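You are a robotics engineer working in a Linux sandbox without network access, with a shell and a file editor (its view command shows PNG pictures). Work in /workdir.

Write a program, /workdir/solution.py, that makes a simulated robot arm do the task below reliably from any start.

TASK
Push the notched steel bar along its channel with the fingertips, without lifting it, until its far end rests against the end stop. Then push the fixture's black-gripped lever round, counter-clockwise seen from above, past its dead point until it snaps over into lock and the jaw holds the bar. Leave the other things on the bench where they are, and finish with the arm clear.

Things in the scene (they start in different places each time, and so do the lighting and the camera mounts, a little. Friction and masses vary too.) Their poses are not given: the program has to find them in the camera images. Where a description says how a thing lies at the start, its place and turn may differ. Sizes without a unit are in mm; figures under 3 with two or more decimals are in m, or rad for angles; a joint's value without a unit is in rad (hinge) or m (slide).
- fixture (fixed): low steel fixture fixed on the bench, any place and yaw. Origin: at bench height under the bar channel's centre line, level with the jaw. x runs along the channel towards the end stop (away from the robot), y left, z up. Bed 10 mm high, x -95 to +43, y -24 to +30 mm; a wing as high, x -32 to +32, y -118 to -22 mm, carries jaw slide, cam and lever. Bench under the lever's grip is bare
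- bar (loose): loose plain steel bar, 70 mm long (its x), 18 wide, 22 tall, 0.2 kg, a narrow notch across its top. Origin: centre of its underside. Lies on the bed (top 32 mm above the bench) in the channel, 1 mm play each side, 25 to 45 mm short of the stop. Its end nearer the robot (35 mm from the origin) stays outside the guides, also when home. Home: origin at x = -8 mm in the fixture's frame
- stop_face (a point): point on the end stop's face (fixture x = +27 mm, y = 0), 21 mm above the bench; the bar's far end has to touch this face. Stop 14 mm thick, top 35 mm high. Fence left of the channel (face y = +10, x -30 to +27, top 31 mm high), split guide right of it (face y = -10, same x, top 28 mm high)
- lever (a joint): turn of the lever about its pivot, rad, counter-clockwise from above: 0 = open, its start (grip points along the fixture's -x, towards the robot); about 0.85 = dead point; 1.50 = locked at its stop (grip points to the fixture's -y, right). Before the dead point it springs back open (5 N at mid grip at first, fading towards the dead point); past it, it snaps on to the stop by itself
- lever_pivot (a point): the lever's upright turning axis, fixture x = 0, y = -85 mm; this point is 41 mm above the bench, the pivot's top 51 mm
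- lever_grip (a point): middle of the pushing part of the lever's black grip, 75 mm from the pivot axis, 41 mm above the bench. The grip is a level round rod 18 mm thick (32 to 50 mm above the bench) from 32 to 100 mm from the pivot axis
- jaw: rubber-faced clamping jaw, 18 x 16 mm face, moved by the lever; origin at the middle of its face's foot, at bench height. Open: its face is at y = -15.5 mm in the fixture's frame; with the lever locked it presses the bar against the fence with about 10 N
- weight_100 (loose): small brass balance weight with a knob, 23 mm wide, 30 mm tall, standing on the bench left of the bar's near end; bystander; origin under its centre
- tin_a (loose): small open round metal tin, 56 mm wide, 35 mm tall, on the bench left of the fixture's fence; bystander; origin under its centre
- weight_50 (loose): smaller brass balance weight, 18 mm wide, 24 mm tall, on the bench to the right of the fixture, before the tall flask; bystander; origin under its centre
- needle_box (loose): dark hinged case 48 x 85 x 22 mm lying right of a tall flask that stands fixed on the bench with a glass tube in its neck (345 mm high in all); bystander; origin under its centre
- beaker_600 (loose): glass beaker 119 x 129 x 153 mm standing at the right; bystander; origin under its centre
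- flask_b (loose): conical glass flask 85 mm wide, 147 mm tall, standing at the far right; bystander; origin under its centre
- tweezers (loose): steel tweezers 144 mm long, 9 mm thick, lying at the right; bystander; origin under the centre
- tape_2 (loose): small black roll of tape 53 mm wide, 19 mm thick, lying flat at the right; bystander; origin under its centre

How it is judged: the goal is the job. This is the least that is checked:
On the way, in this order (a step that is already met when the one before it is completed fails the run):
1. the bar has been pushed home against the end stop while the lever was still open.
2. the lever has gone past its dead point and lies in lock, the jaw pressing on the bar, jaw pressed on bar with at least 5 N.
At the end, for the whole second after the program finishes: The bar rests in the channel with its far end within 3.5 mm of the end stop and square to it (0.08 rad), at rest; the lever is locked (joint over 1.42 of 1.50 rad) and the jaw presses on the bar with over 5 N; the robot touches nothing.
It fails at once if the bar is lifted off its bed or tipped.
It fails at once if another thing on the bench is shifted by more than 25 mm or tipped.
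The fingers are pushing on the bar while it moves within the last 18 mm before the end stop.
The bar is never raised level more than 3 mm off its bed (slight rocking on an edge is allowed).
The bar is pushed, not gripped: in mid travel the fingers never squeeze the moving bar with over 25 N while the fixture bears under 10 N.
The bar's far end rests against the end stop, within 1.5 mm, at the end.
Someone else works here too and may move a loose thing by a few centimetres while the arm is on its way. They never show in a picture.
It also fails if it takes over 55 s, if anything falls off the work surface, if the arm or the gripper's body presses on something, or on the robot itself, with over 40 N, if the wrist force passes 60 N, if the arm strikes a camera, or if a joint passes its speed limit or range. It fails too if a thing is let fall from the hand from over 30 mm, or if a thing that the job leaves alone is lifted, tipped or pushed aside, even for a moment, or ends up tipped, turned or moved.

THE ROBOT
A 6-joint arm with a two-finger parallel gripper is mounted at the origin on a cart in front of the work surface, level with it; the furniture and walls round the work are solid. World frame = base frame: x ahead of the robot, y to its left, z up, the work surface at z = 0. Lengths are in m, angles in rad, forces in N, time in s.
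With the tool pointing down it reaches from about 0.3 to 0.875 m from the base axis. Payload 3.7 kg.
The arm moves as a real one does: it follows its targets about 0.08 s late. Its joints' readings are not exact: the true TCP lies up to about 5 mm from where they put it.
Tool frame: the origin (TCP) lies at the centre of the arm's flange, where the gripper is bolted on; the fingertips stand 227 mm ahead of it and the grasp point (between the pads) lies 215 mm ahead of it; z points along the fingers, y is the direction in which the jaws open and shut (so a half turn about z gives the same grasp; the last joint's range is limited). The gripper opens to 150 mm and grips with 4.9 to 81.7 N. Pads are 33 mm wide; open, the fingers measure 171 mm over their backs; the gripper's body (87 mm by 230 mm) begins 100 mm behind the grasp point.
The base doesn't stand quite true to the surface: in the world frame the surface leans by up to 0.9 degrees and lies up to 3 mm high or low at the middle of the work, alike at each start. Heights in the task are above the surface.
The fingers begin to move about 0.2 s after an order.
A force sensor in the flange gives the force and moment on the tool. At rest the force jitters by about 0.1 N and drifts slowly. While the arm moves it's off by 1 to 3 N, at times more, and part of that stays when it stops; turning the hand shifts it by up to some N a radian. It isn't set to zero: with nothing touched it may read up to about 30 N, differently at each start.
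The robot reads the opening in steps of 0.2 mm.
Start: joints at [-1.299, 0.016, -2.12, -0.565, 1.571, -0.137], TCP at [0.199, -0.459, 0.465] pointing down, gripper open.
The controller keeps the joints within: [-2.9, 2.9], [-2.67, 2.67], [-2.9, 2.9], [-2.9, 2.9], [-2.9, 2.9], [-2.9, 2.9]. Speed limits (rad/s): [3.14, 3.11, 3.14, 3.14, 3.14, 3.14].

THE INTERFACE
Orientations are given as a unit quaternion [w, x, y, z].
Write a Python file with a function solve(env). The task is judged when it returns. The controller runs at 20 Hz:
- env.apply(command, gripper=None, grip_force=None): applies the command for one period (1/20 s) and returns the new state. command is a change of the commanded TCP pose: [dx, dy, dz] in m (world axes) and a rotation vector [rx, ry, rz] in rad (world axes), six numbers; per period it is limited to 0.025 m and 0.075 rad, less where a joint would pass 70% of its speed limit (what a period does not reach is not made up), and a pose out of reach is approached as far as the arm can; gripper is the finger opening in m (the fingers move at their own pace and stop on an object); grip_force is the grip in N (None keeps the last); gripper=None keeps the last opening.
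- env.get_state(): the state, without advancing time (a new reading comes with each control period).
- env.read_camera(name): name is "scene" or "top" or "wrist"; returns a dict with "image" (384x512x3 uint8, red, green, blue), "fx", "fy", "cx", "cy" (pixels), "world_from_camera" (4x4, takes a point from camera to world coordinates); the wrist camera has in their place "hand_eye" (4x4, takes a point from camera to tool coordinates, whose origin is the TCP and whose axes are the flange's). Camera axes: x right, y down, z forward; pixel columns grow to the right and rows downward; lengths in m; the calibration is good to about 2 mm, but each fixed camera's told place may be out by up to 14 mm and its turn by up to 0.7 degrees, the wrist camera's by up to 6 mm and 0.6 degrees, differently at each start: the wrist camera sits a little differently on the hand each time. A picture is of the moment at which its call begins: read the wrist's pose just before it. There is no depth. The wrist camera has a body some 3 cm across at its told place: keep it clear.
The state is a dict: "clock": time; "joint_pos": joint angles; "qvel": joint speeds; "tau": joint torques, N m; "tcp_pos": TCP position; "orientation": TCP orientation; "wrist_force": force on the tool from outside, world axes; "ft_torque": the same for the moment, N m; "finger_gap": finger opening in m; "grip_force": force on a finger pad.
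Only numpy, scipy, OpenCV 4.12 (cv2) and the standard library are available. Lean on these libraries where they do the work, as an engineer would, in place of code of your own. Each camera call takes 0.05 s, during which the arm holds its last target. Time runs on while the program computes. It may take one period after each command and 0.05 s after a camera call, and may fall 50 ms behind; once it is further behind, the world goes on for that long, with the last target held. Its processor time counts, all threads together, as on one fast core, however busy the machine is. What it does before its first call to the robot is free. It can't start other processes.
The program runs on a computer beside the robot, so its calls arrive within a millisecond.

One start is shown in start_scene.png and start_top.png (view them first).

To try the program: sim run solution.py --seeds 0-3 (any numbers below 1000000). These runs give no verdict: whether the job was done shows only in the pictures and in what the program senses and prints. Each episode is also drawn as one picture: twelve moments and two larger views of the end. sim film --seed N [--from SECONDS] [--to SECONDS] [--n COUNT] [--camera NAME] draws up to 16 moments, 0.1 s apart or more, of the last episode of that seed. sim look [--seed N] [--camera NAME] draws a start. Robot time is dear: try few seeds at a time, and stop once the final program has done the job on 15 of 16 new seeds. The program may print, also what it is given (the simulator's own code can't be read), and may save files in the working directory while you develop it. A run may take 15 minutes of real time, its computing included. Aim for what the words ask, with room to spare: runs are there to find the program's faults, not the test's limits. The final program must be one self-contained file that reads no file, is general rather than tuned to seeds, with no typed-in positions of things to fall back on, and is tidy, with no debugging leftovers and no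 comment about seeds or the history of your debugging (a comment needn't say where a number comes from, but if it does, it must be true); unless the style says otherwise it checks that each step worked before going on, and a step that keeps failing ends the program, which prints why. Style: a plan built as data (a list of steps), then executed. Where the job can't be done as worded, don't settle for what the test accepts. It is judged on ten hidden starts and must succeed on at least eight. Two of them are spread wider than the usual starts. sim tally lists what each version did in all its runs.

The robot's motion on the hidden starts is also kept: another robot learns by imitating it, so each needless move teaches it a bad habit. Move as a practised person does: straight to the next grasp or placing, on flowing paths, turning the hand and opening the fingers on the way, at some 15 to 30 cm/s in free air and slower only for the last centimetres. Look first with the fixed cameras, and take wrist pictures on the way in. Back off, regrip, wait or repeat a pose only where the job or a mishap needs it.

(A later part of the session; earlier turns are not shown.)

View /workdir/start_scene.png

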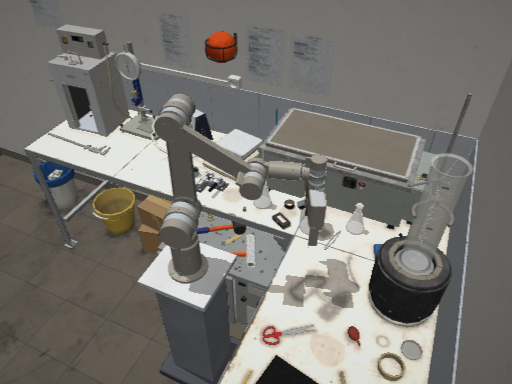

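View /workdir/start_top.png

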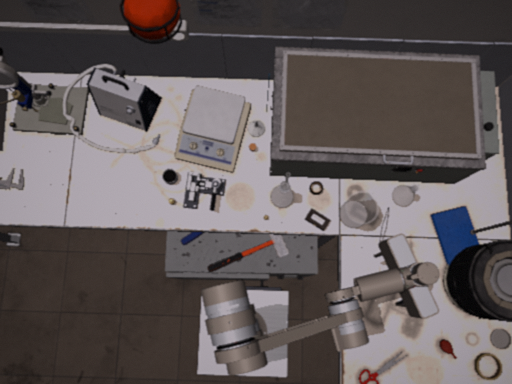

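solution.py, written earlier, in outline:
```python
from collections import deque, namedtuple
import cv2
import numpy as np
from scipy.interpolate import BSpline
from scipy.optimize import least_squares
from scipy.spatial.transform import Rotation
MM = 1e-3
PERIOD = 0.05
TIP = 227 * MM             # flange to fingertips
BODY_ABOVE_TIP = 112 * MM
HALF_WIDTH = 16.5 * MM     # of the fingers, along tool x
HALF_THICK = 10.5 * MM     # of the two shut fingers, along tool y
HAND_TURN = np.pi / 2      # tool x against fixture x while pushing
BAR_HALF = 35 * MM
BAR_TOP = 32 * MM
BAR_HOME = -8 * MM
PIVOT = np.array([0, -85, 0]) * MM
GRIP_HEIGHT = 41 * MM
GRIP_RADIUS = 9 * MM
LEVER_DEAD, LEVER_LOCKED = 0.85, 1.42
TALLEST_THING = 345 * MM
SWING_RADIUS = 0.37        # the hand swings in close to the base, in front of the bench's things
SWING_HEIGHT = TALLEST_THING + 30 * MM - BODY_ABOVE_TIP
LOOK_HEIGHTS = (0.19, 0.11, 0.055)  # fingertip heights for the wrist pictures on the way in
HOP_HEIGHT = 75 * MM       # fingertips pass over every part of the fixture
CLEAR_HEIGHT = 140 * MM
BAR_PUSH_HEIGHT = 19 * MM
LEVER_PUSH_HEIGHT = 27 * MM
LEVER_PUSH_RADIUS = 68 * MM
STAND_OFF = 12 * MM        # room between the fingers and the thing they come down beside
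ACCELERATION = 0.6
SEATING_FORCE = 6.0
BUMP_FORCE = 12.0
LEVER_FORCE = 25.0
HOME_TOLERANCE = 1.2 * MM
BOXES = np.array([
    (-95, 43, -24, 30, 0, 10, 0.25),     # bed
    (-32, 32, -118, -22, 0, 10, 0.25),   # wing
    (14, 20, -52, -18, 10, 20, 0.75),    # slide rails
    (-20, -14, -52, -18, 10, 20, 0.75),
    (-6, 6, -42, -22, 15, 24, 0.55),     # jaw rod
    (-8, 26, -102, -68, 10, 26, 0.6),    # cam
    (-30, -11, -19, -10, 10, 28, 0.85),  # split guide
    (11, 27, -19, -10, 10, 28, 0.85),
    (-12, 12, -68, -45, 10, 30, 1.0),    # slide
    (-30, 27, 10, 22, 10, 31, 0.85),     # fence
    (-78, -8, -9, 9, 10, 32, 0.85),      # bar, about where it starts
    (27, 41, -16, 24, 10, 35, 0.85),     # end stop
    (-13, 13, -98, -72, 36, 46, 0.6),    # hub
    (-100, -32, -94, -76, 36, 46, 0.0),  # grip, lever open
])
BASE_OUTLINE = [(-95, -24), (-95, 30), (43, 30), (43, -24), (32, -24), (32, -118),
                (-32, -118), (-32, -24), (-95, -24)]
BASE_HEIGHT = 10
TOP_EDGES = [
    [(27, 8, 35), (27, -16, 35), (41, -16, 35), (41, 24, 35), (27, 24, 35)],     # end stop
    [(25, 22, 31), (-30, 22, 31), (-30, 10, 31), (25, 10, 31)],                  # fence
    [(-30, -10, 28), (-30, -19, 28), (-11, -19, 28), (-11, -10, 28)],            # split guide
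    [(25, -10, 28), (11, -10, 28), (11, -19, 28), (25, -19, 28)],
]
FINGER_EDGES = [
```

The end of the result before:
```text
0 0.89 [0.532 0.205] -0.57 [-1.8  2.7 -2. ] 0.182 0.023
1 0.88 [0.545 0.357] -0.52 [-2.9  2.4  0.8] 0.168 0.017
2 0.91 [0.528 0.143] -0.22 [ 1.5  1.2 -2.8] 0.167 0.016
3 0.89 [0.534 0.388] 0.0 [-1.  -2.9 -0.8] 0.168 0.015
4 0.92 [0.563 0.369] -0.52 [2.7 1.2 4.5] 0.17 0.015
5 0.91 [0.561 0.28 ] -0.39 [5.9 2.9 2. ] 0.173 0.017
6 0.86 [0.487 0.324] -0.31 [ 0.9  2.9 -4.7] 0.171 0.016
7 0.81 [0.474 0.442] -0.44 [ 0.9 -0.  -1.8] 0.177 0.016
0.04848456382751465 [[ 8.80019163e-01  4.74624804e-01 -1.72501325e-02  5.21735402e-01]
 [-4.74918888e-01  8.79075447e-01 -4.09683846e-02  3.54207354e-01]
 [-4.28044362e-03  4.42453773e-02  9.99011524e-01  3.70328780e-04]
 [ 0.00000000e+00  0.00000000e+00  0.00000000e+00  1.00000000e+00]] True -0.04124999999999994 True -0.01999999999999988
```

```bash
cd /workdir; mkdir -p dev/logs; cat > dev/shim.py <<'E'

_solve=solve
def solve(env):
    import pickle,time,os
    log=[]
    class P:
        def apply(s,c,**k):
            st=env.apply(c,**k); log.append(('a',np.array(c),st)); return st
        def get_state(s): return env.get_state()
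        def read_camera(s,n):
            st=env.get_state(); c=env.read_camera(n); log.append(('c',n,st,c)); return c
    ol=Job.look
    def look(s):
        t=time.process_time(); v=ol(s); t=time.process_time()-t; st=log[-1][2]
        log.append(('f',s.fixture.copy(),s.hand_eye,s.bar,s.bar_seen))
        tip=carry(np.linalg.inv(s.fixture),carry(tool_pose(st),[0,0,TIP]))/MM
        print('look t=%.2f'%st['clock'],'tip',tip.round(1),'fix',(s.fixture[:3,3]/MM).round(1),np.degrees(Rotation.from_matrix(s.fixture[:3,:3]).as_euler('xyz')).round(1),s.measured,'bar %.1f'%(s.bar/MM),s.bar_seen,'%.0fms'%(t*1e3))
        return v
    Job.look=look
    ofl=find_lever
    def fl(v,f):
        a=ofl(v,f); print('lever',a); return a
    globals()['find_lever']=fl
    try: _solve(P())
    finally:
        name='/workdir/dev/logs/%d_%d.pkl'%(time.time(),abs(log[0][2]['wrist_force'][0])*1000)
        pickle.dump(log,open(name,'wb')); print(name)
E
cat > dev/go.sh <<'E'
cd /workdir; cat solution.py dev/shim.py > dev/run.py; sim run dev/run.py --seeds $1 | tee -a dev/out.txt
E
sh dev/go.sh 0-1
```

```text
seed 0: ran (11.32 s, 0.07 s of it while the program computed)
  peaks (forces smoothed over 0.04 s; joint_speed as a share of its limit): {'wrist_N': 23.7, 'joint_speed': 0.25}
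  printed:
    look t=3.17 tip [-92.6 -27.9 187.3] fix [517.8 207.9  -5.3] [ -0.8   2.4 -30.7] True bar -37.0 True 66ms
    look t=3.62 tip [-95.9  -5.1 109. ] fix [518.5 206.7  -4.6] [ -2.1   2.4 -31. ] True bar -36.7 True 24ms
    look t=4.07 tip [-95.7   0.6  52.5] fix [519.  206.3  -4.6] [ -1.9   2.3 -30.8] True bar -36.7 True 44ms
    look t=5.57 tip [-53.9   0.2  18.1] fix [519.  206.5  -2.8] [ -1.9   2.1 -30.8] True bar -36.7 False 22ms
    push the bar home: the bar is not seen in its channel
    look t=6.47 tip [-53.8   0.8  20.1] fix [519.  206.6  -2.7] [ -1.9   2.  -30.8] True bar -36.7 False 15ms
    push the bar home: the bar is not seen in its channel
    look t=7.32 tip [-53.8   1.2  20.1] fix [519.  206.6  -2.6] [ -1.9   2.  -30.8] True bar -36.7 False 15ms
    push the bar home: the bar is not seen in its channel
    Stopped: could not push the bar home in 3 tries.
    /workdir/dev/logs/1799216304_2501.pkl
seed 1: ran (11.07 s, 0.07 s of it while the program computed)
  peaks (forces smoothed over 0.04 s; joint_speed as a share of its limit): {'wrist_N': 19.84, 'joint_speed': 0.25}
  printed:
    look t=3.62 tip [-116.   -11.5  184.2] fix [540.2 367.4  -2.3] [0.  1.7 1.3] True bar -47.0 True 42ms
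    look t=4.12 tip [-106.2   -0.5  100. ] fix [540.6 367.2  -1.1] [-0.4  1.8  1.3] True bar -47.0 True 24ms
    look t=4.52 tip [-105.2    0.6   52.3] fix [540.9 367.   -0.8] [-0.4  1.9  1.3] True bar -47.2 True 22ms
    look t=6.22 tip [-54.1   1.   19.7] fix [ 5.412e+02  3.670e+02 -5.000e-01] [1.6 1.5 1.4] True bar -7.5 True 28ms
    look t=8.32 tip [ -45.7 -128.7   62.9] fix [540.1 368.5   0.6] [1.6 1.4 1.5] True bar -7.5 False 34ms
    lever 1.5100000000000016
    look t=9.72 tip [ -45.3 -127.5  141. ] fix [5.397e+02 3.686e+02 5.000e-01] [1.9 1.5 1.5] True bar -8.5 True 25ms
    lever 1.5100000000000016
    Done: the bar is against the stop and the lever is locked.
    /workdir/dev/logs/1799216304_441.pkl
seed 0 drawn, picture: /workdir/pics/film_11_0.png
seed 1 drawn, picture: /workdir/pics/film_11_1.png
2 run
```

```bash
cd /workdir; cat > dev/show.py <<'E'
import sys,pickle; sys.path.insert(0,'.')
from solution import *
rows=[]
for fn in sys.argv[1:]:
    L=pickle.load(open(fn,'rb')); ims=[]
    for a,b in zip(L,L[1:]):
        if b[0]=='f':
            v=View(a[3],tool_pose(a[2])@b[2]); f=1.5
            im=cv2.resize(a[3]['image'][:320,:,::-1],None,fx=f,fy=f,interpolation=cv2.INTER_CUBIC)
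            P=np.vstack([edge_samples(TOP_EDGES)[0],edge_samples([[(x,y,10) for x,y in BASE_OUTLINE]],4)[0]])
            for uv in v.pixels(carry(b[1],P)): cv2.circle(im,tuple(np.round((uv+.5)*f-.5).astype(int).tolist()),1,(0,0,255),-1)
            ims.append(im)
    ims=(ims+[0*im]*6)[:6]; rows+=[np.hstack(ims[:3]),np.hstack(ims[3:])]
cv2.imwrite('dev/t.png',np.vstack(rows))
E
python3 dev/show.py dev/logs/*_2501.pkl dev/logs/*_441.pkl
cat > dev/tr.py <<'E'
import sys,pickle; sys.path.insert(0,'.')
from solution import *
np.set_printoptions(suppress=True,linewidth=200)
L=pickle.load(open(sys.argv[1],'rb')); F=[a for a in L if a[0]=='f'][2][1]; Fi=np.linalg.inv(F)
t0,t1=map(float,sys.argv[2:4]); f0=None; p0=None;c0=0
for a in L:
    if a[0]=='c' and t0<=a[2]['clock']<=t1: print('  pic')
    if a[0]=='a':
        s=a[2]; p=carry(Fi,carry(tool_pose(s),[0,0,TIP]))/MM
        if t0<=s['clock']<=t1:
            if f0 is None:f0=s['wrist_force']
            print('%.2f'%s['clock'],p.round(1),'cmd v %.0f'%(np.linalg.norm(a[1][:3])*2e4),'v %.0f'%(np.linalg.norm(p-p0)/(s['clock']-c0) if p0 is not None else 0),(Fi[:3,:3]@(s['wrist_force']-f0)).round(1))
        p0=p;c0=s['clock']
E
python3 dev/tr.py dev/logs/*_441.pkl 0 20
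```

View /workdir/dev/t.png

```text
  pic
  pic
0.22 [-368.1 -819.1  220.7] cmd v 56 v 0 [0. 0. 0.]
0.27 [-367.8 -818.3  220.9] cmd v 50 v 18 [ 0.   0.5 -0.2]
0.32 [-367.  -816.4  221.1] cmd v 50 v 42 [0.4 0.8 0.5]
0.37 [-365.9 -814.   221.5] cmd v 100 v 54 [ 0.1  0.1 -0.6]
0.42 [-364.2 -810.7  222.2] cmd v 130 v 74 [-0.4  0.8  0. ]
0.47 [-361.8 -805.9  223. ] cmd v 161 v 109 [0.3 0.1 0.5]
0.52 [-358.8 -799.2  223.7] cmd v 191 v 148 [-1.   0.4  0.5]
0.57 [-355.1 -791.   224.6] cmd v 218 v 180 [1.2 0.8 1. ]
0.62 [-350.9 -781.6  225.7] cmd v 250 v 207 [ 0.1  0.5 -0.5]
0.67 [-346.2 -771.   227. ] cmd v 276 v 234 [ 0.2  0.6 -1.1]
0.72 [-340.9 -759.1  228.5] cmd v 287 v 261 [ 0.7  0.5 -1.4]
0.77 [-335.3 -746.4  230. ] cmd v 287 v 280 [ 1.4  1.7 -0.3]
0.82 [-329.5 -733.3  231.6] cmd v 287 v 289 [ 1.   2.4 -0.7]
0.87 [-323.8 -720.1  233.2] cmd v 287 v 289 [ 0.8  1.7 -0.7]
0.92 [-318.1 -706.9  234.8] cmd v 286 v 288 [ 0.3  1.9 -0.2]
0.97 [-312.4 -693.8  236.3] cmd v 286 v 287 [1.7 1.8 0. ]
1.02 [-306.8 -680.7  237.7] cmd v 285 v 286 [1.5 0.9 0.6]
1.07 [-301.3 -667.6  239.1] cmd v 285 v 286 [ 0.6  1.6 -0.1]
1.12 [-295.8 -654.6  240.5] cmd v 285 v 285 [ 1.   1.9 -0.5]
1.17 [-290.3 -641.5  241.8] cmd v 284 v 285 [ 0.7  1.9 -0.8]
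1.22 [-284.9 -628.4  243.1] cmd v 284 v 284 [1.5 2.3 0.2]
1.27 [-279.5 -615.3  244.3] cmd v 283 v 284 [1.6 2.7 0.4]
1.32 [-274.2 -602.2  245.5] cmd v 282 v 283 [1.5 2.2 1.2]
1.37 [-269.  -589.1  246.7] cmd v 282 v 283 [2.1 3.2 1.3]
1.42 [-263.8 -576.1  247.8] cmd v 281 v 282 [ 2.3  3.1 -0.3]
1.47 [-258.7 -563.   248.9] cmd v 280 v 281 [ 2.3  3.6 -0.8]
1.52 [-253.7 -549.9  249.9] cmd v 279 v 281 [1.8 2.5 0.4]
1.57 [-248.8 -536.8  250.8] cmd v 278 v 280 [ 1.5  3.8 -0.7]
1.62 [-244.  -523.8  251.7] cmd v 276 v 279 [ 1.   5.3 -0.7]
1.67 [-239.4 -510.8  252.5] cmd v 275 v 277 [ 0.6  4.6 -0.4]
1.72 [-234.8 -497.7  253.2] cmd v 273 v 276 [ 0.8  3.7 -0.3]
1.77 [-230.4 -484.8  253.7] cmd v 271 v 274 [ 0.7  4.6 -0.1]
1.82 [-226.2 -471.8  254.2] cmd v 269 v 273 [1.3 4.9 0.8]
1.87 [-222.2 -458.9  254.5] cmd v 271 v 271 [1.2 4.7 2.3]
1.92 [-218.5 -445.9  254.7] cmd v 273 v 271 [1.3 4.5 1.2]
1.97 [-215.2 -432.6  254.6] cmd v 275 v 273 [0.9 6.4 0.4]
2.02 [-211.7 -419.4  254.3] cmd v 276 v 274 [ 0.5  5.1 -0.6]
2.07 [-208.3 -406.1  253.8] cmd v 278 v 275 [ 0.4  4.9 -0.4]
2.12 [-204.8 -392.7  253.2] cmd v 279 v 277 [ 0.3  5.2 -0.4]
2.17 [-201.2 -379.3  252.6] cmd v 280 v 277 [ 1.2  6.  -1. ]
2.22 [-197.7 -365.9  251.9] cmd v 280 v 278 [ 1.4  5.4 -0.4]
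2.27 [-194.2 -352.4  251.1] cmd v 280 v 279 [1.1 5.3 0.7]
2.32 [-190.8 -338.9  250.2] cmd v 281 v 280 [0.8 6.  0.5]
2.37 [-187.4 -325.3  249.2] cmd v 281 v 280 [0.6 6.  0.2]
2.42 [-184.1 -311.8  248.1] cmd v 280 v 280 [-0.1  4.8  1. ]
2.47 [-180.8 -298.2  246.8] cmd v 280 v 280 [-0.2  5.1 -0.1]
2.52 [-177.5 -284.7  245.5] cmd v 279 v 279 [-0.4  6.1  1.3]
2.57 [-174.3 -271.2  244.1] cmd v 278 v 279 [-0.   6.1 -0.9]
2.62 [-171.2 -257.8  242.7] cmd v 278 v 278 [0.6 6.3 1.2]
2.67 [-168.1 -244.4  241.1] cmd v 277 v 277 [-0.7  6.1  1. ]
2.72 [-165.  -231.   239.5] cmd v 275 v 276 [-0.4  5.5  0.1]
2.77 [-162.  -217.7  237.8] cmd v 274 v 275 [-1.6  6.3  0.7]
2.82 [-159.1 -204.4  236.1] cmd v 273 v 274 [-1.4  5.6  0.7]
2.87 [-156.1 -191.2  234.3] cmd v 271 v 273 [-0.8  6.8  0.1]
2.92 [-153.3 -178.1  232.5] cmd v 270 v 271 [-1.6  5.4 -0.6]
2.97 [-150.4 -165.   230.6] cmd v 268 v 270 [-1.9  6.3  0.3]
3.02 [-147.5 -152.1  228.5] cmd v 266 v 268 [-0.7  6.1  0.2]
3.07 [-144.7 -139.3  226.3] cmd v 263 v 266 [-2.1  6.2 -0. ]
3.12 [-141.9 -126.6  224. ] cmd v 261 v 264 [-0.2  5.9  0.4]
3.17 [-139.2 -114.   221.4] cmd v 259 v 262 [-1.7  6.1  0.2]
3.22 [-136.5 -101.7  218.5] cmd v 256 v 259 [-0.9  6.7 -0.3]
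3.27 [-133.9  -89.5  215.4] cmd v 253 v 257 [-1.9  6.3 -0.1]
3.32 [-131.2  -77.5  212. ] cmd v 251 v 255 [-2.   6.5 -0. ]
3.37 [-128.7  -65.7  208.3] cmd v 248 v 252 [-2.4  6.6 -0.1]
3.42 [-126.2  -54.2  204.2] cmd v 244 v 249 [-0.7  6.8  0.8]
3.47 [-123.8  -43.1  199.7] cmd v 241 v 246 [-1.6  6.4  0.4]
3.52 [-121.5  -32.3  194.5] cmd v 237 v 243 [-3.   6.8  0.5]
3.57 [-119.3  -22.1  188.8] cmd v 233 v 239 [-2.6  6.1 -0.5]
3.62 [-117.2  -12.7  182.2] cmd v 228 v 234 [-1.4  6.1 -0.5]
  pic
3.72 [-115.7   -0.7  168.2] cmd v 196 v 184 [-2.6  7.3 -1.2]
3.77 [-113.6    1.6  163.7] cmd v 206 v 111 [-2.6  8.2  0.2]
3.82 [-110.8    2.8  157.3] cmd v 203 v 141 [-1.1  7.4  1.1]
3.87 [-109.3    2.1  147.9] cmd v 196 v 190 [-2.3  6.8  0.3]
3.92 [-108.7    0.7  137.3] cmd v 189 v 215 [-2.6  6.6 -0.8]
3.97 [-108.3   -0.4  126.9] cmd v 183 v 210 [-2.4  6.2 -1.7]
4.02 [-107.8   -0.7  117.2] cmd v 176 v 194 [-2.4  6.6 -0.5]
4.07 [-107.3   -0.6  108.1] cmd v 169 v 182 [-1.6  7.3 -0.1]
4.12 [-106.8   -0.4   99.5] cmd v 161 v 173 [-1.4  5.8  0.5]
  pic
4.22 [-107.2   -0.6   85.3] cmd v 148 v 142 [-2.8  5.4 -1.7]
4.27 [-106.3    0.1   81.7] cmd v 138 v 76 [-2.1  6.2  0.9]
4.32 [-105.1    1.    77.2] cmd v 129 v 95 [-1.6  6.4  1. ]
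4.37 [-104.8    1.2   71. ] cmd v 120 v 124 [-1.9  6.2  1.1]
4.42 [-105.     1.    64.3] cmd v 112 v 134 [-2.   5.6  0. ]
4.47 [-105.2    0.8   57.9] cmd v 104 v 127 [-2.2  6.2 -0.3]
4.52 [-105.2    0.6   52.3] cmd v 96 v 114 [-1.7  6.4 -0. ]
  pic
4.62 [-105.7    0.2   43.6] cmd v 88 v 87 [-2.6  5.9 -0.2]
4.67 [-105.1    0.6   41.5] cmd v 80 v 45 [-2.2  6.1  0.3]
4.72 [-104.3    1.    38.8] cmd v 74 v 57 [-1.9  6.6  0.6]
4.77 [-104.2    1.1   35. ] cmd v 67 v 76 [-1.9  6.7  0.8]
4.82 [-104.4    0.8   30.8] cmd v 61 v 85 [-1.8  6.4  0.1]
4.87 [-104.6    0.7   26.8] cmd v 55 v 79 [-1.9  6.1  0.2]
4.92 [-104.4    0.5   23.3] cmd v 49 v 70 [-2.8  6.2 -0.6]
4.97 [-103.5    0.2   20.6] cmd v 45 v 57 [-2.6  5.3 -0.7]
5.02 [-101.6    0.1   19.1] cmd v 42 v 48 [-2.4  5.9 -0. ]
5.07 [-98.7   0.3  19.1] cmd v 54 v 58 [-2.8  6.1 -0.3]
5.12 [-95.6   0.6  19.6] cmd v 59 v 64 [-2.2  6.6  0.6]
5.17 [-92.5   0.7  20. ] cmd v 59 v 62 [-5.3  5.9  1.6]
5.22 [-89.4   0.6  20.2] cmd v 59 v 62 [-2.5  7.1 -0.4]
5.27 [-86.3   0.6  20.3] cmd v 58 v 62 [-2.7  6.9 -0.5]
5.32 [-83.3   0.5  20.3] cmd v 58 v 61 [-3.1  6.6  1.3]
5.37 [-80.3   0.5  20.3] cmd v 57 v 59 [-3.1  6.3  1. ]
5.42 [-77.5   0.4  20.2] cmd v 56 v 56 [-2.8  5.9  0.5]
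5.47 [-74.8   0.4  20.1] cmd v 54 v 55 [-3.3  6.1  0.8]
5.52 [-72.1   0.3  20. ] cmd v 52 v 53 [-2.9  6.3  1. ]
5.57 [-69.5   0.3  19.9] cmd v 50 v 52 [-2.1  6.6  1. ]
5.62 [-67.    0.3  19.8] cmd v 46 v 50 [-3.7  6.6  0.5]
5.67 [-64.7   0.2  19.8] cmd v 41 v 47 [-3.3  6.   0.5]
5.72 [-62.5   0.2  19.7] cmd v 33 v 44 [-3.3  6.2  0.2]
5.77 [-60.6   0.2  19.7] cmd v 25 v 38 [-3.   6.2  0.7]
5.82 [-59.1   0.2  19.7] cmd v 20 v 30 [-2.9  6.   0.3]
5.87 [-58.    0.2  19.7] cmd v 15 v 22 [-2.8  6.   0.5]
5.92 [-57.2   0.2  19.6] cmd v 13 v 16 [-3.4  6.3  0.5]
5.97 [-56.6   0.2  19.6] cmd v 12 v 13 [-3.9  6.6  0.6]
6.02 [-56.    0.2  19.6] cmd v 11 v 11 [-3.6  6.6  0.5]
6.07 [-55.5   0.2  19.6] cmd v 11 v 11 [-3.1  6.3  0.8]
6.12 [-55.    0.2  19.6] cmd v 11 v 11 [-3.3  6.5  0.5]
6.17 [-54.4   0.2  19.7] cmd v 11 v 11 [-3.6  6.1  0.5]
6.22 [-53.9   0.3  19.6] cmd v 10 v 10 [-8.6  5.6  4.3]
  pic
6.32 [-53.9   0.3  19.6] cmd v 18 v 1 [-17.2   1.8  14.7]
6.37 [-54.    0.2  19.4] cmd v 46 v 4 [-4.6  7.4  1.1]
6.42 [-54.7  -0.4  19.1] cmd v 76 v 21 [-1.9  6.8 -0. ]
6.47 [-56.9  -1.5  18.9] cmd v 101 v 50 [-1.1  6.9 -0.7]
6.52 [-60.8  -3.7  19. ] cmd v 108 v 88 [-1.2  6.2 -0.1]
6.57 [-65.5  -6.7  19.4] cmd v 115 v 112 [-2.1  7.7 -0.4]
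6.62 [-69.7 -10.8  20.3] cmd v 124 v 118 [-2.4  7.2 -0.6]
6.67 [-72.8 -15.7  21.5] cmd v 130 v 120 [-2.8  6.7  0.6]
6.72 [-75.  -21.4  22.9] cmd v 131 v 124 [-2.8  5.8 -0. ]
6.77 [-76.8 -27.4  24. ] cmd v 125 v 129 [-2.3  6.2  0.6]
6.82 [-78.  -33.7  24.9] cmd v 114 v 128 [-2.2  7.2 -1. ]
6.87 [-78.6 -39.7  25.3] cmd v 99 v 122 [-1.6  7.  -0.1]
6.92 [-78.7 -45.2  25.4] cmd v 85 v 110 [-2.6  6.6 -0.4]
6.97 [-78.6 -50.   25.3] cmd v 75 v 96 [-2.   6.6  0.7]
7.02 [-78.3 -54.1  25.2] cmd v 68 v 82 [-1.7  5.8 -0. ]
7.07 [-78.3 -57.4  25.1] cmd v 64 v 67 [-1.9 12.1 -0.5]
7.12 [-78.5 -59.6  25.2] cmd v 66 v 44 [-3.3 13.2 -0.4]
7.17 [-78.6 -62.5  25.2] cmd v 76 v 58 [-3.2 15.6 -0.4]
7.22 [-78.6 -65.8  25.1] cmd v 85 v 66 [-2.7 13.4 -0.3]
7.27 [-78.7 -69.6  25. ] cmd v 89 v 76 [-3.  12.2 -0.1]
7.32 [-78.5 -73.9  24.8] cmd v 89 v 85 [-3.3 10.3  0.8]
7.37 [-77.9 -78.2  24.7] cmd v 89 v 88 [-3.5 11.6  1.7]
7.42 [-77.  -82.7  24.6] cmd v 89 v 90 [-3.7 11.7  1. ]
7.47 [-75.8 -87.   24.5] cmd v 89 v 91 [-3.2 11.1  1.8]
7.52 [-74.4 -91.4  24.4] cmd v 89 v 93 [-4.1 10.8  2. ]
7.57 [-72.7 -95.9  24.2] cmd v 89 v 97 [-3.  10.5  1.2]
7.62 [ -70.5 -100.3   24.2] cmd v 89 v 97 [-2.5 10.4 -0.2]
7.67 [ -68.3 -104.5   24.3] cmd v 89 v 95 [-1.7  8.7 -0.2]
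7.72 [ -66.  -108.6   24.3] cmd v 89 v 95 [-2.2  8.8  0.6]
7.77 [ -63.2 -112.5   24.3] cmd v 89 v 95 [-2.8  7.   1.2]
7.82 [ -60.3 -116.1   24.1] cmd v 89 v 93 [-3.2  6.7  1. ]
7.87 [ -57.1 -119.4   23.8] cmd v 89 v 92 [-2.4  6.3 -0.4]
7.92 [ -53.8 -122.4   23.7] cmd v 82 v 89 [-3.   5.7 -0.1]
7.97 [ -50.9 -125.1   23.9] cmd v 93 v 79 [-0.6  5.7  0.1]
8.02 [ -49.3 -127.1   25.3] cmd v 99 v 58 [-1.5  6.2 -0.8]
8.07 [ -48.5 -128.1   29. ] cmd v 106 v 78 [-2.7  7.2 -0.9]
8.12 [ -47.8 -128.5   34.3] cmd v 112 v 109 [-2.2  6.4 -0.2]
8.17 [ -47.2 -128.7   40.3] cmd v 120 v 121 [-1.5  6.1 -0.5]
8.22 [ -46.8 -129.    46.5] cmd v 127 v 124 [-1.9  7.1 -1.8]
8.27 [ -46.7 -129.2   52.8] cmd v 135 v 126 [-2.9  6.1 -0.7]
8.32 [ -46.6 -129.5   59.4] cmd v 144 v 131 [-2.3  5.8 -0.7]
  pic
8.42 [ -45.4 -129.5   71.8] cmd v 151 v 125 [-1.6  6.8  1. ]
8.47 [ -46.2 -129.8   75.5] cmd v 148 v 76 [-2.2  6.4 -1.1]
8.52 [ -47.3 -130.3   80.5] cmd v 140 v 103 [-2.9  6.5 -1.3]
8.57 [ -47.4 -130.6   87.4] cmd v 130 v 138 [-2.3  6.1 -1. ]
8.62 [ -46.9 -130.7   94.9] cmd v 118 v 149 [-2.2  7.  -0.8]
8.67 [ -46.6 -130.7  101.8] cmd v 104 v 139 [-2.6  6.3 -0.1]
8.72 [ -46.4 -130.9  107.8] cmd v 91 v 121 [-2.3  6.5 -0.4]
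8.77 [ -46.4 -131.   112.9] cmd v 78 v 102 [-1.4  6.7 -0. ]
8.82 [ -46.4 -131.2  117.2] cmd v 66 v 86 [-2.3  5.7  0.3]
8.87 [ -46.5 -131.3  120.8] cmd v 55 v 71 [-2.7  6.1  0.5]
8.92 [ -46.7 -131.4  123.7] cmd v 46 v 59 [-3.1  6.5 -0.3]
8.97 [ -46.8 -131.4  126.1] cmd v 37 v 48 [-2.4  6.2 -0.6]
9.02 [ -46.9 -131.5  128.1] cmd v 31 v 40 [-2.   5.9 -0.9]
9.07 [ -47.  -131.6  129.7] cmd v 25 v 32 [-1.8  6.2 -0.4]
9.12 [ -47.  -131.6  131. ] cmd v 20 v 27 [-2.1  5.7 -0.1]
9.17 [ -47.1 -131.6  132.1] cmd v 16 v 22 [-2.1  5.6 -0. ]
9.22 [ -47.1 -131.7  133. ] cmd v 13 v 18 [-1.9  6.1  0.3]
9.27 [ -47.1 -131.7  133.8] cmd v 10 v 15 [-1.9  6.6 -0.3]
9.32 [ -47.1 -131.7  134.4] cmd v 8 v 12 [-2.3  6.8 -0.3]
9.37 [ -47.1 -131.7  134.9] cmd v 7 v 10 [-2.   6.4 -0. ]
9.42 [ -47.1 -131.7  135.3] cmd v 5 v 8 [-2.3  6.6 -0.4]
9.47 [ -47.1 -131.7  135.6] cmd v 4 v 7 [-1.9  6.4 -0.3]
9.52 [ -47.1 -131.7  135.9] cmd v 3 v 5 [-2.1  6.4 -0.1]
9.57 [ -47.1 -131.7  136.1] cmd v 3 v 4 [-1.9  6.3 -0.1]
9.62 [ -47.1 -131.7  136.3] cmd v 3 v 4 [-2.1  6.7  0. ]
9.67 [ -47.1 -131.7  136.5] cmd v 3 v 4 [-1.9  6.5 -0.1]
9.72 [ -47.1 -131.7  136.7] cmd v 3 v 4 [-1.8  6.5  0.1]
  pic
```

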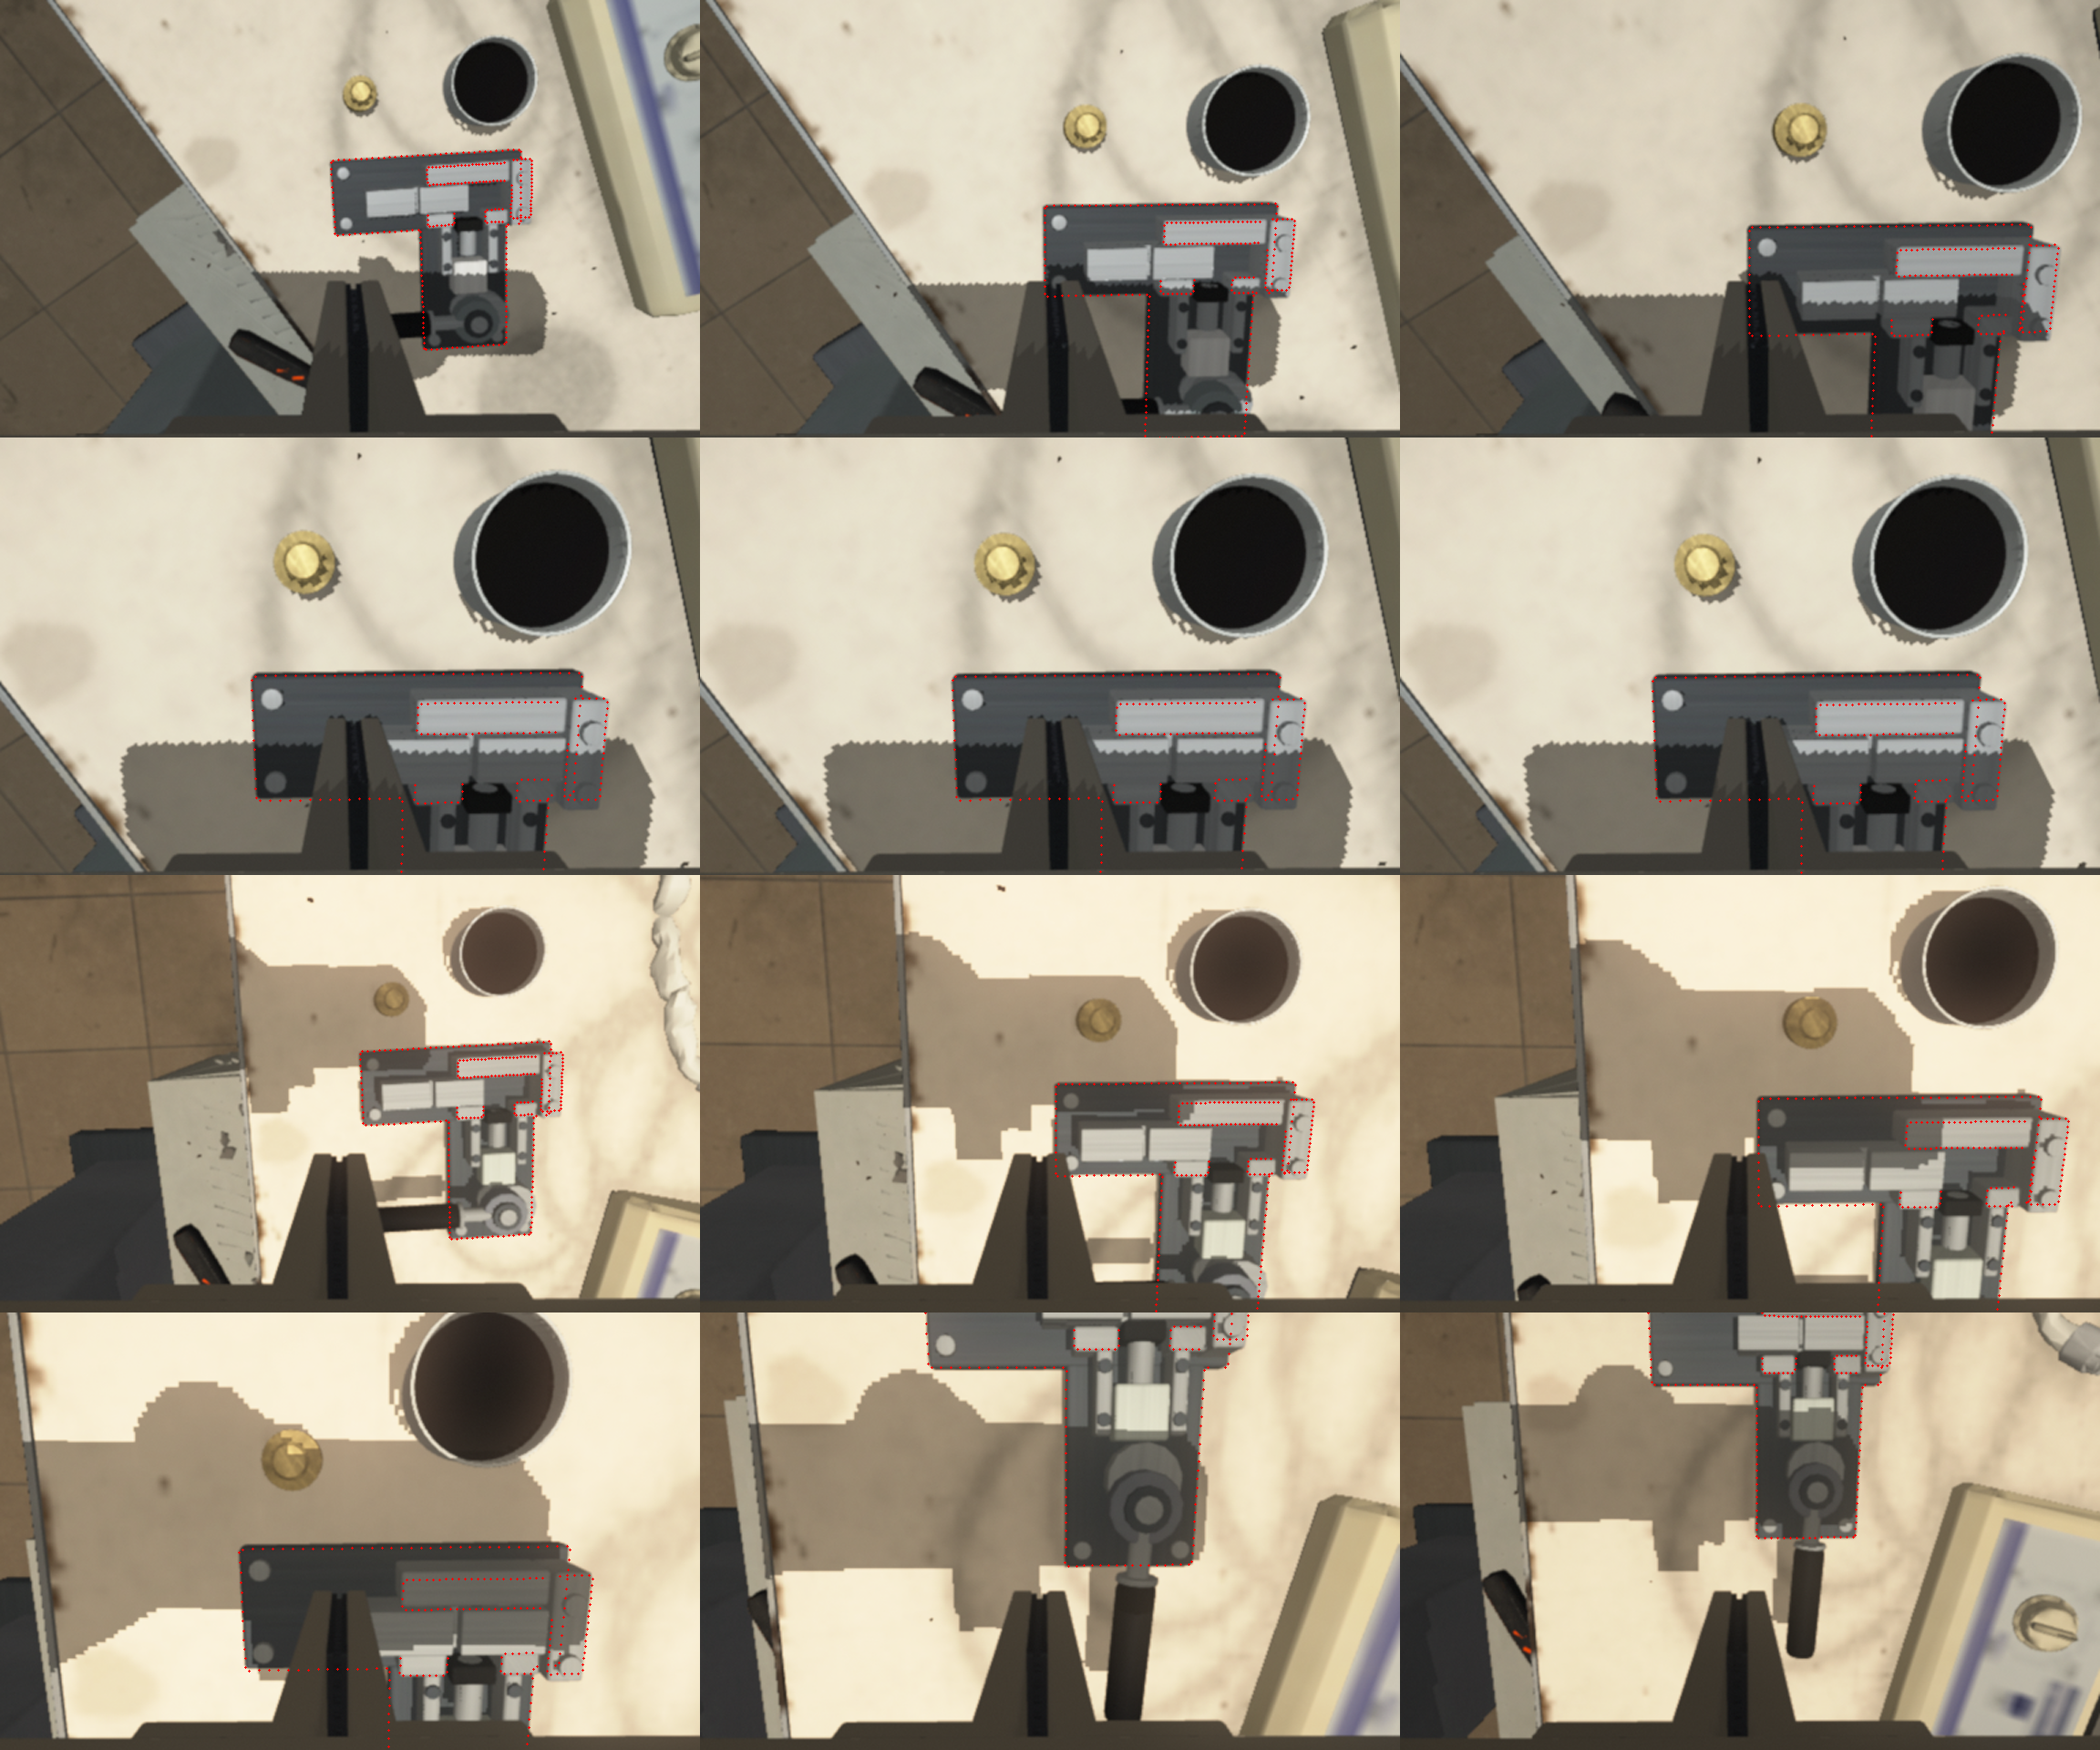

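```bash
cd /workdir; cat > dev/res.py <<'E'
import sys,pickle,glob; sys.path.insert(0,'.')
from solution import *
np.set_printoptions(suppress=True,linewidth=220)
rows=[];strips=[]
segs=[[a,b] for c in TOP_EDGES for a,b in zip(c,c[1:])]+[[(*a,10),(*b,10)] for a,b in zip(BASE_OUTLINE,BASE_OUTLINE[1:])]
tab=[]
for fn in sys.argv[1:]:
    L=pickle.load(open(fn,'rb'))
    for a,b in zip(L,L[1:]):
        if b[0]!='f':continue
        T=tool_pose(a[2]); v=View(a[3],T@b[2])
        for part in HAND_BLIND: v.hide(carry(T,np.array(part)*MM))
        F=b[1]; F=pose(F[:3,3],(0,0,heading(F))); F=fit_fixture(v,F,(4,2))
        if F is None: continue
        cam=carry(np.linalg.inv(F),v.pose[:3,3]); row=[]
        for s in segs:
            P,D=edge_samples([s],1.5); N=np.cross([0,0,1],D)
            if s[0][2]==10: P[(N*(cam-P)).sum(1)>0,2]=0
            o=np.arange(-5,5.01,.1); g=v.sample(v.pixels(carry(F,P[:,None]+N[:,None]*o[:,None]*MM))); d=g[:,12:]-g[:,:-12]; ok=d.max(1)>.15
            row.append(np.median(o[6:-6][d.argmax(1)][ok]) if ok.sum()>2 else np.nan)
        tab.append(row); print(np.degrees(Rotation.from_matrix(F[:3,:3]).as_euler('xyz')).round(1),(F[:3,3]/MM).round(1))
        x,y=np.meshgrid(np.arange(-110,45,.125)*MM,np.arange(12,-12,-.25)*MM); uv=v.pixels(carry(F,np.dstack([x,y,0*x+BAR_TOP]))).astype('f4')
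        strips.append(cv2.remap(a[3]['image'][...,::-1].copy(),uv,None,cv2.INTER_CUBIC))
for s,r in zip(segs,np.array(tab).T): print(s,'%.1f'%np.nanmedian(r),r[:14].round(1))
cv2.imwrite('dev/t.png',np.vstack(strips[:20]))
E
python3 dev/res.py dev/logs/*.pkl 2>/dev/null
```

View /workdir/dev/t.png

```text
[ -0.8   2.5 -30.7] [517.8 207.9  -5.3]
[ -2.3   2.  -30.9] [518.4 206.9  -3.6]
[ -1.1   1.6 -30.7] [520.  205.4  -7.2]
[ -1.9   1.7 -30.7] [519.1 206.5  -2.5]
[ -1.7   1.8 -30.8] [519.  206.6  -2.7]
[ -2.    1.7 -30.8] [519.1 206.5  -2.4]
[0.  1.7 1.3] [540.2 367.4  -2.4]
[-0.5  2.1  1.3] [540.5 367.2  -0.9]
[-0.3  2.1  1.3] [540.8 367.1  -0.8]
[1.7 1.2 1.4] [541.2 367.1  -0.3]
[1.6 1.1 1.4] [540.2 368.5   0.7]
[2.4 1.3 1.5] [539.7 368.6   1. ]
[(27, 8, 35), (27, -16, 35)] 0.3 [0.1 0.3 1.1 0.6 0.9 0.5 0.3 0.3 0.2 0.2 0.1 0.2]
[(27, -16, 35), (41, -16, 35)] -3.1 [ nan -0.   nan  nan  nan  nan  nan  nan  nan  nan -3.1 -3.2]
[(41, -16, 35), (41, 24, 35)] -0.2 [ nan  nan  nan -0.2 -0.4 -0.2  nan  nan  nan  nan  nan  nan]
[(41, 24, 35), (27, 24, 35)] 0.6 [0.3 1.  0.3 0.6 0.5 0.7 0.6 0.8 0.2 nan nan nan]
[(25, 22, 31), (-30, 22, 31)] -1.5 [-1.6 -1.1 -1.7 -1.5 -1.5 -1.4 -1.6 -1.5 -1.9  nan  nan  nan]
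[(-30, 22, 31), (-30, 10, 31)] -0.0 [-0.4 -0.  -0.1  0.1  0.1  0.1 -0.5  nan  nan  nan  nan  nan]
[(-30, 10, 31), (25, 10, 31)] -0.1 [-0.3 -0.4 -0.1 -0.1 -0.  -0.  -0.1  0.1  0.1  nan  nan  nan]
[(-30, -10, 28), (-30, -19, 28)] -0.3 [-0.7 -1.5 -4.1  nan  nan  nan -0.1 -0.3 -0.4  nan -0.  -0.3]
[(-30, -19, 28), (-11, -19, 28)] -1.0 [-1.4  3.3 -1.8 -1.1 -0.9 -1.  -1.8 -1.2 -0.8 -0.4 -0.7 -0.4]
[(-11, -19, 28), (-11, -10, 28)] 0.2 [ 0.3  0.   0.   0.1 -0.   0.2 -0.3  0.3  0.4  0.2  0.2  0.2]
[(25, -10, 28), (11, -10, 28)] 0.4 [ 0.6  0.4 -4.4  nan  nan  nan  0.6  0.6  0.4 -3.6 -0.  -0.3]
[(11, -10, 28), (11, -19, 28)] -0.1 [-0.  -1.2 -3.5 -3.2 -3.4 -3.5  0.2  0.1  0.   0.   0.1 -0.2]
[(11, -19, 28), (25, -19, 28)] -2.8 [-1.6  3.1  nan -4.4 -2.8 -4.4 -3.1 -2.9 -4.4 -1.8 -2.1 -0.3]
[(-95, -24, 10), (-95, 30, 10)] 0.0 [ 0.2  0.1  1.4  0.1 -0.  -0.   0.8 -0.3 -0.   0.1 -0.2 -0.2]
[(-95, 30, 10), (43, 30, 10)] -0.1 [-0.3 -0.2 -0.1 -0.1 -0.1 -0.  -0.3 -0.2 -0.1 -0.   nan  nan]
[(43, 30, 10), (43, -24, 10)] -2.1 [-0.1 -3.8 -0.  -3.6 -3.4 -3.8 -4.4 -2.8 -0.2 -1.  -1.3 -0.6]
[(43, -24, 10), (32, -24, 10)] 0.6 [ 0.6  nan  nan  nan  nan  nan -0.1  2.2  2.7  3.1 -0.4 -0. ]
[(32, -24, 10), (32, -118, 10)] -0.3 [-0.2 -1.1 -0.2 -0.9 -0.7 -0.9 -0.3 -0.3 -0.2 -0.3 -0.1 -0.2]
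[(32, -118, 10), (-32, -118, 10)] -0.0 [-0.3  nan  nan  nan  nan  nan -0.3  nan  nan  nan  0.2  0.2]
[(-32, -118, 10), (-32, -24, 10)] -0.4 [-0.6 -0.7 -0.3  nan  nan  nan  0.1 -0.4 -0.7  nan -0.4 -0.3]
[(-32, -24, 10), (-95, -24, 10)] -0.9 [-0.1 -0.8 -0.1 -1.3 -1.1 -1.4 -0.2 -0.9 -1.2 -0.9 -0.3 -0.1]
```

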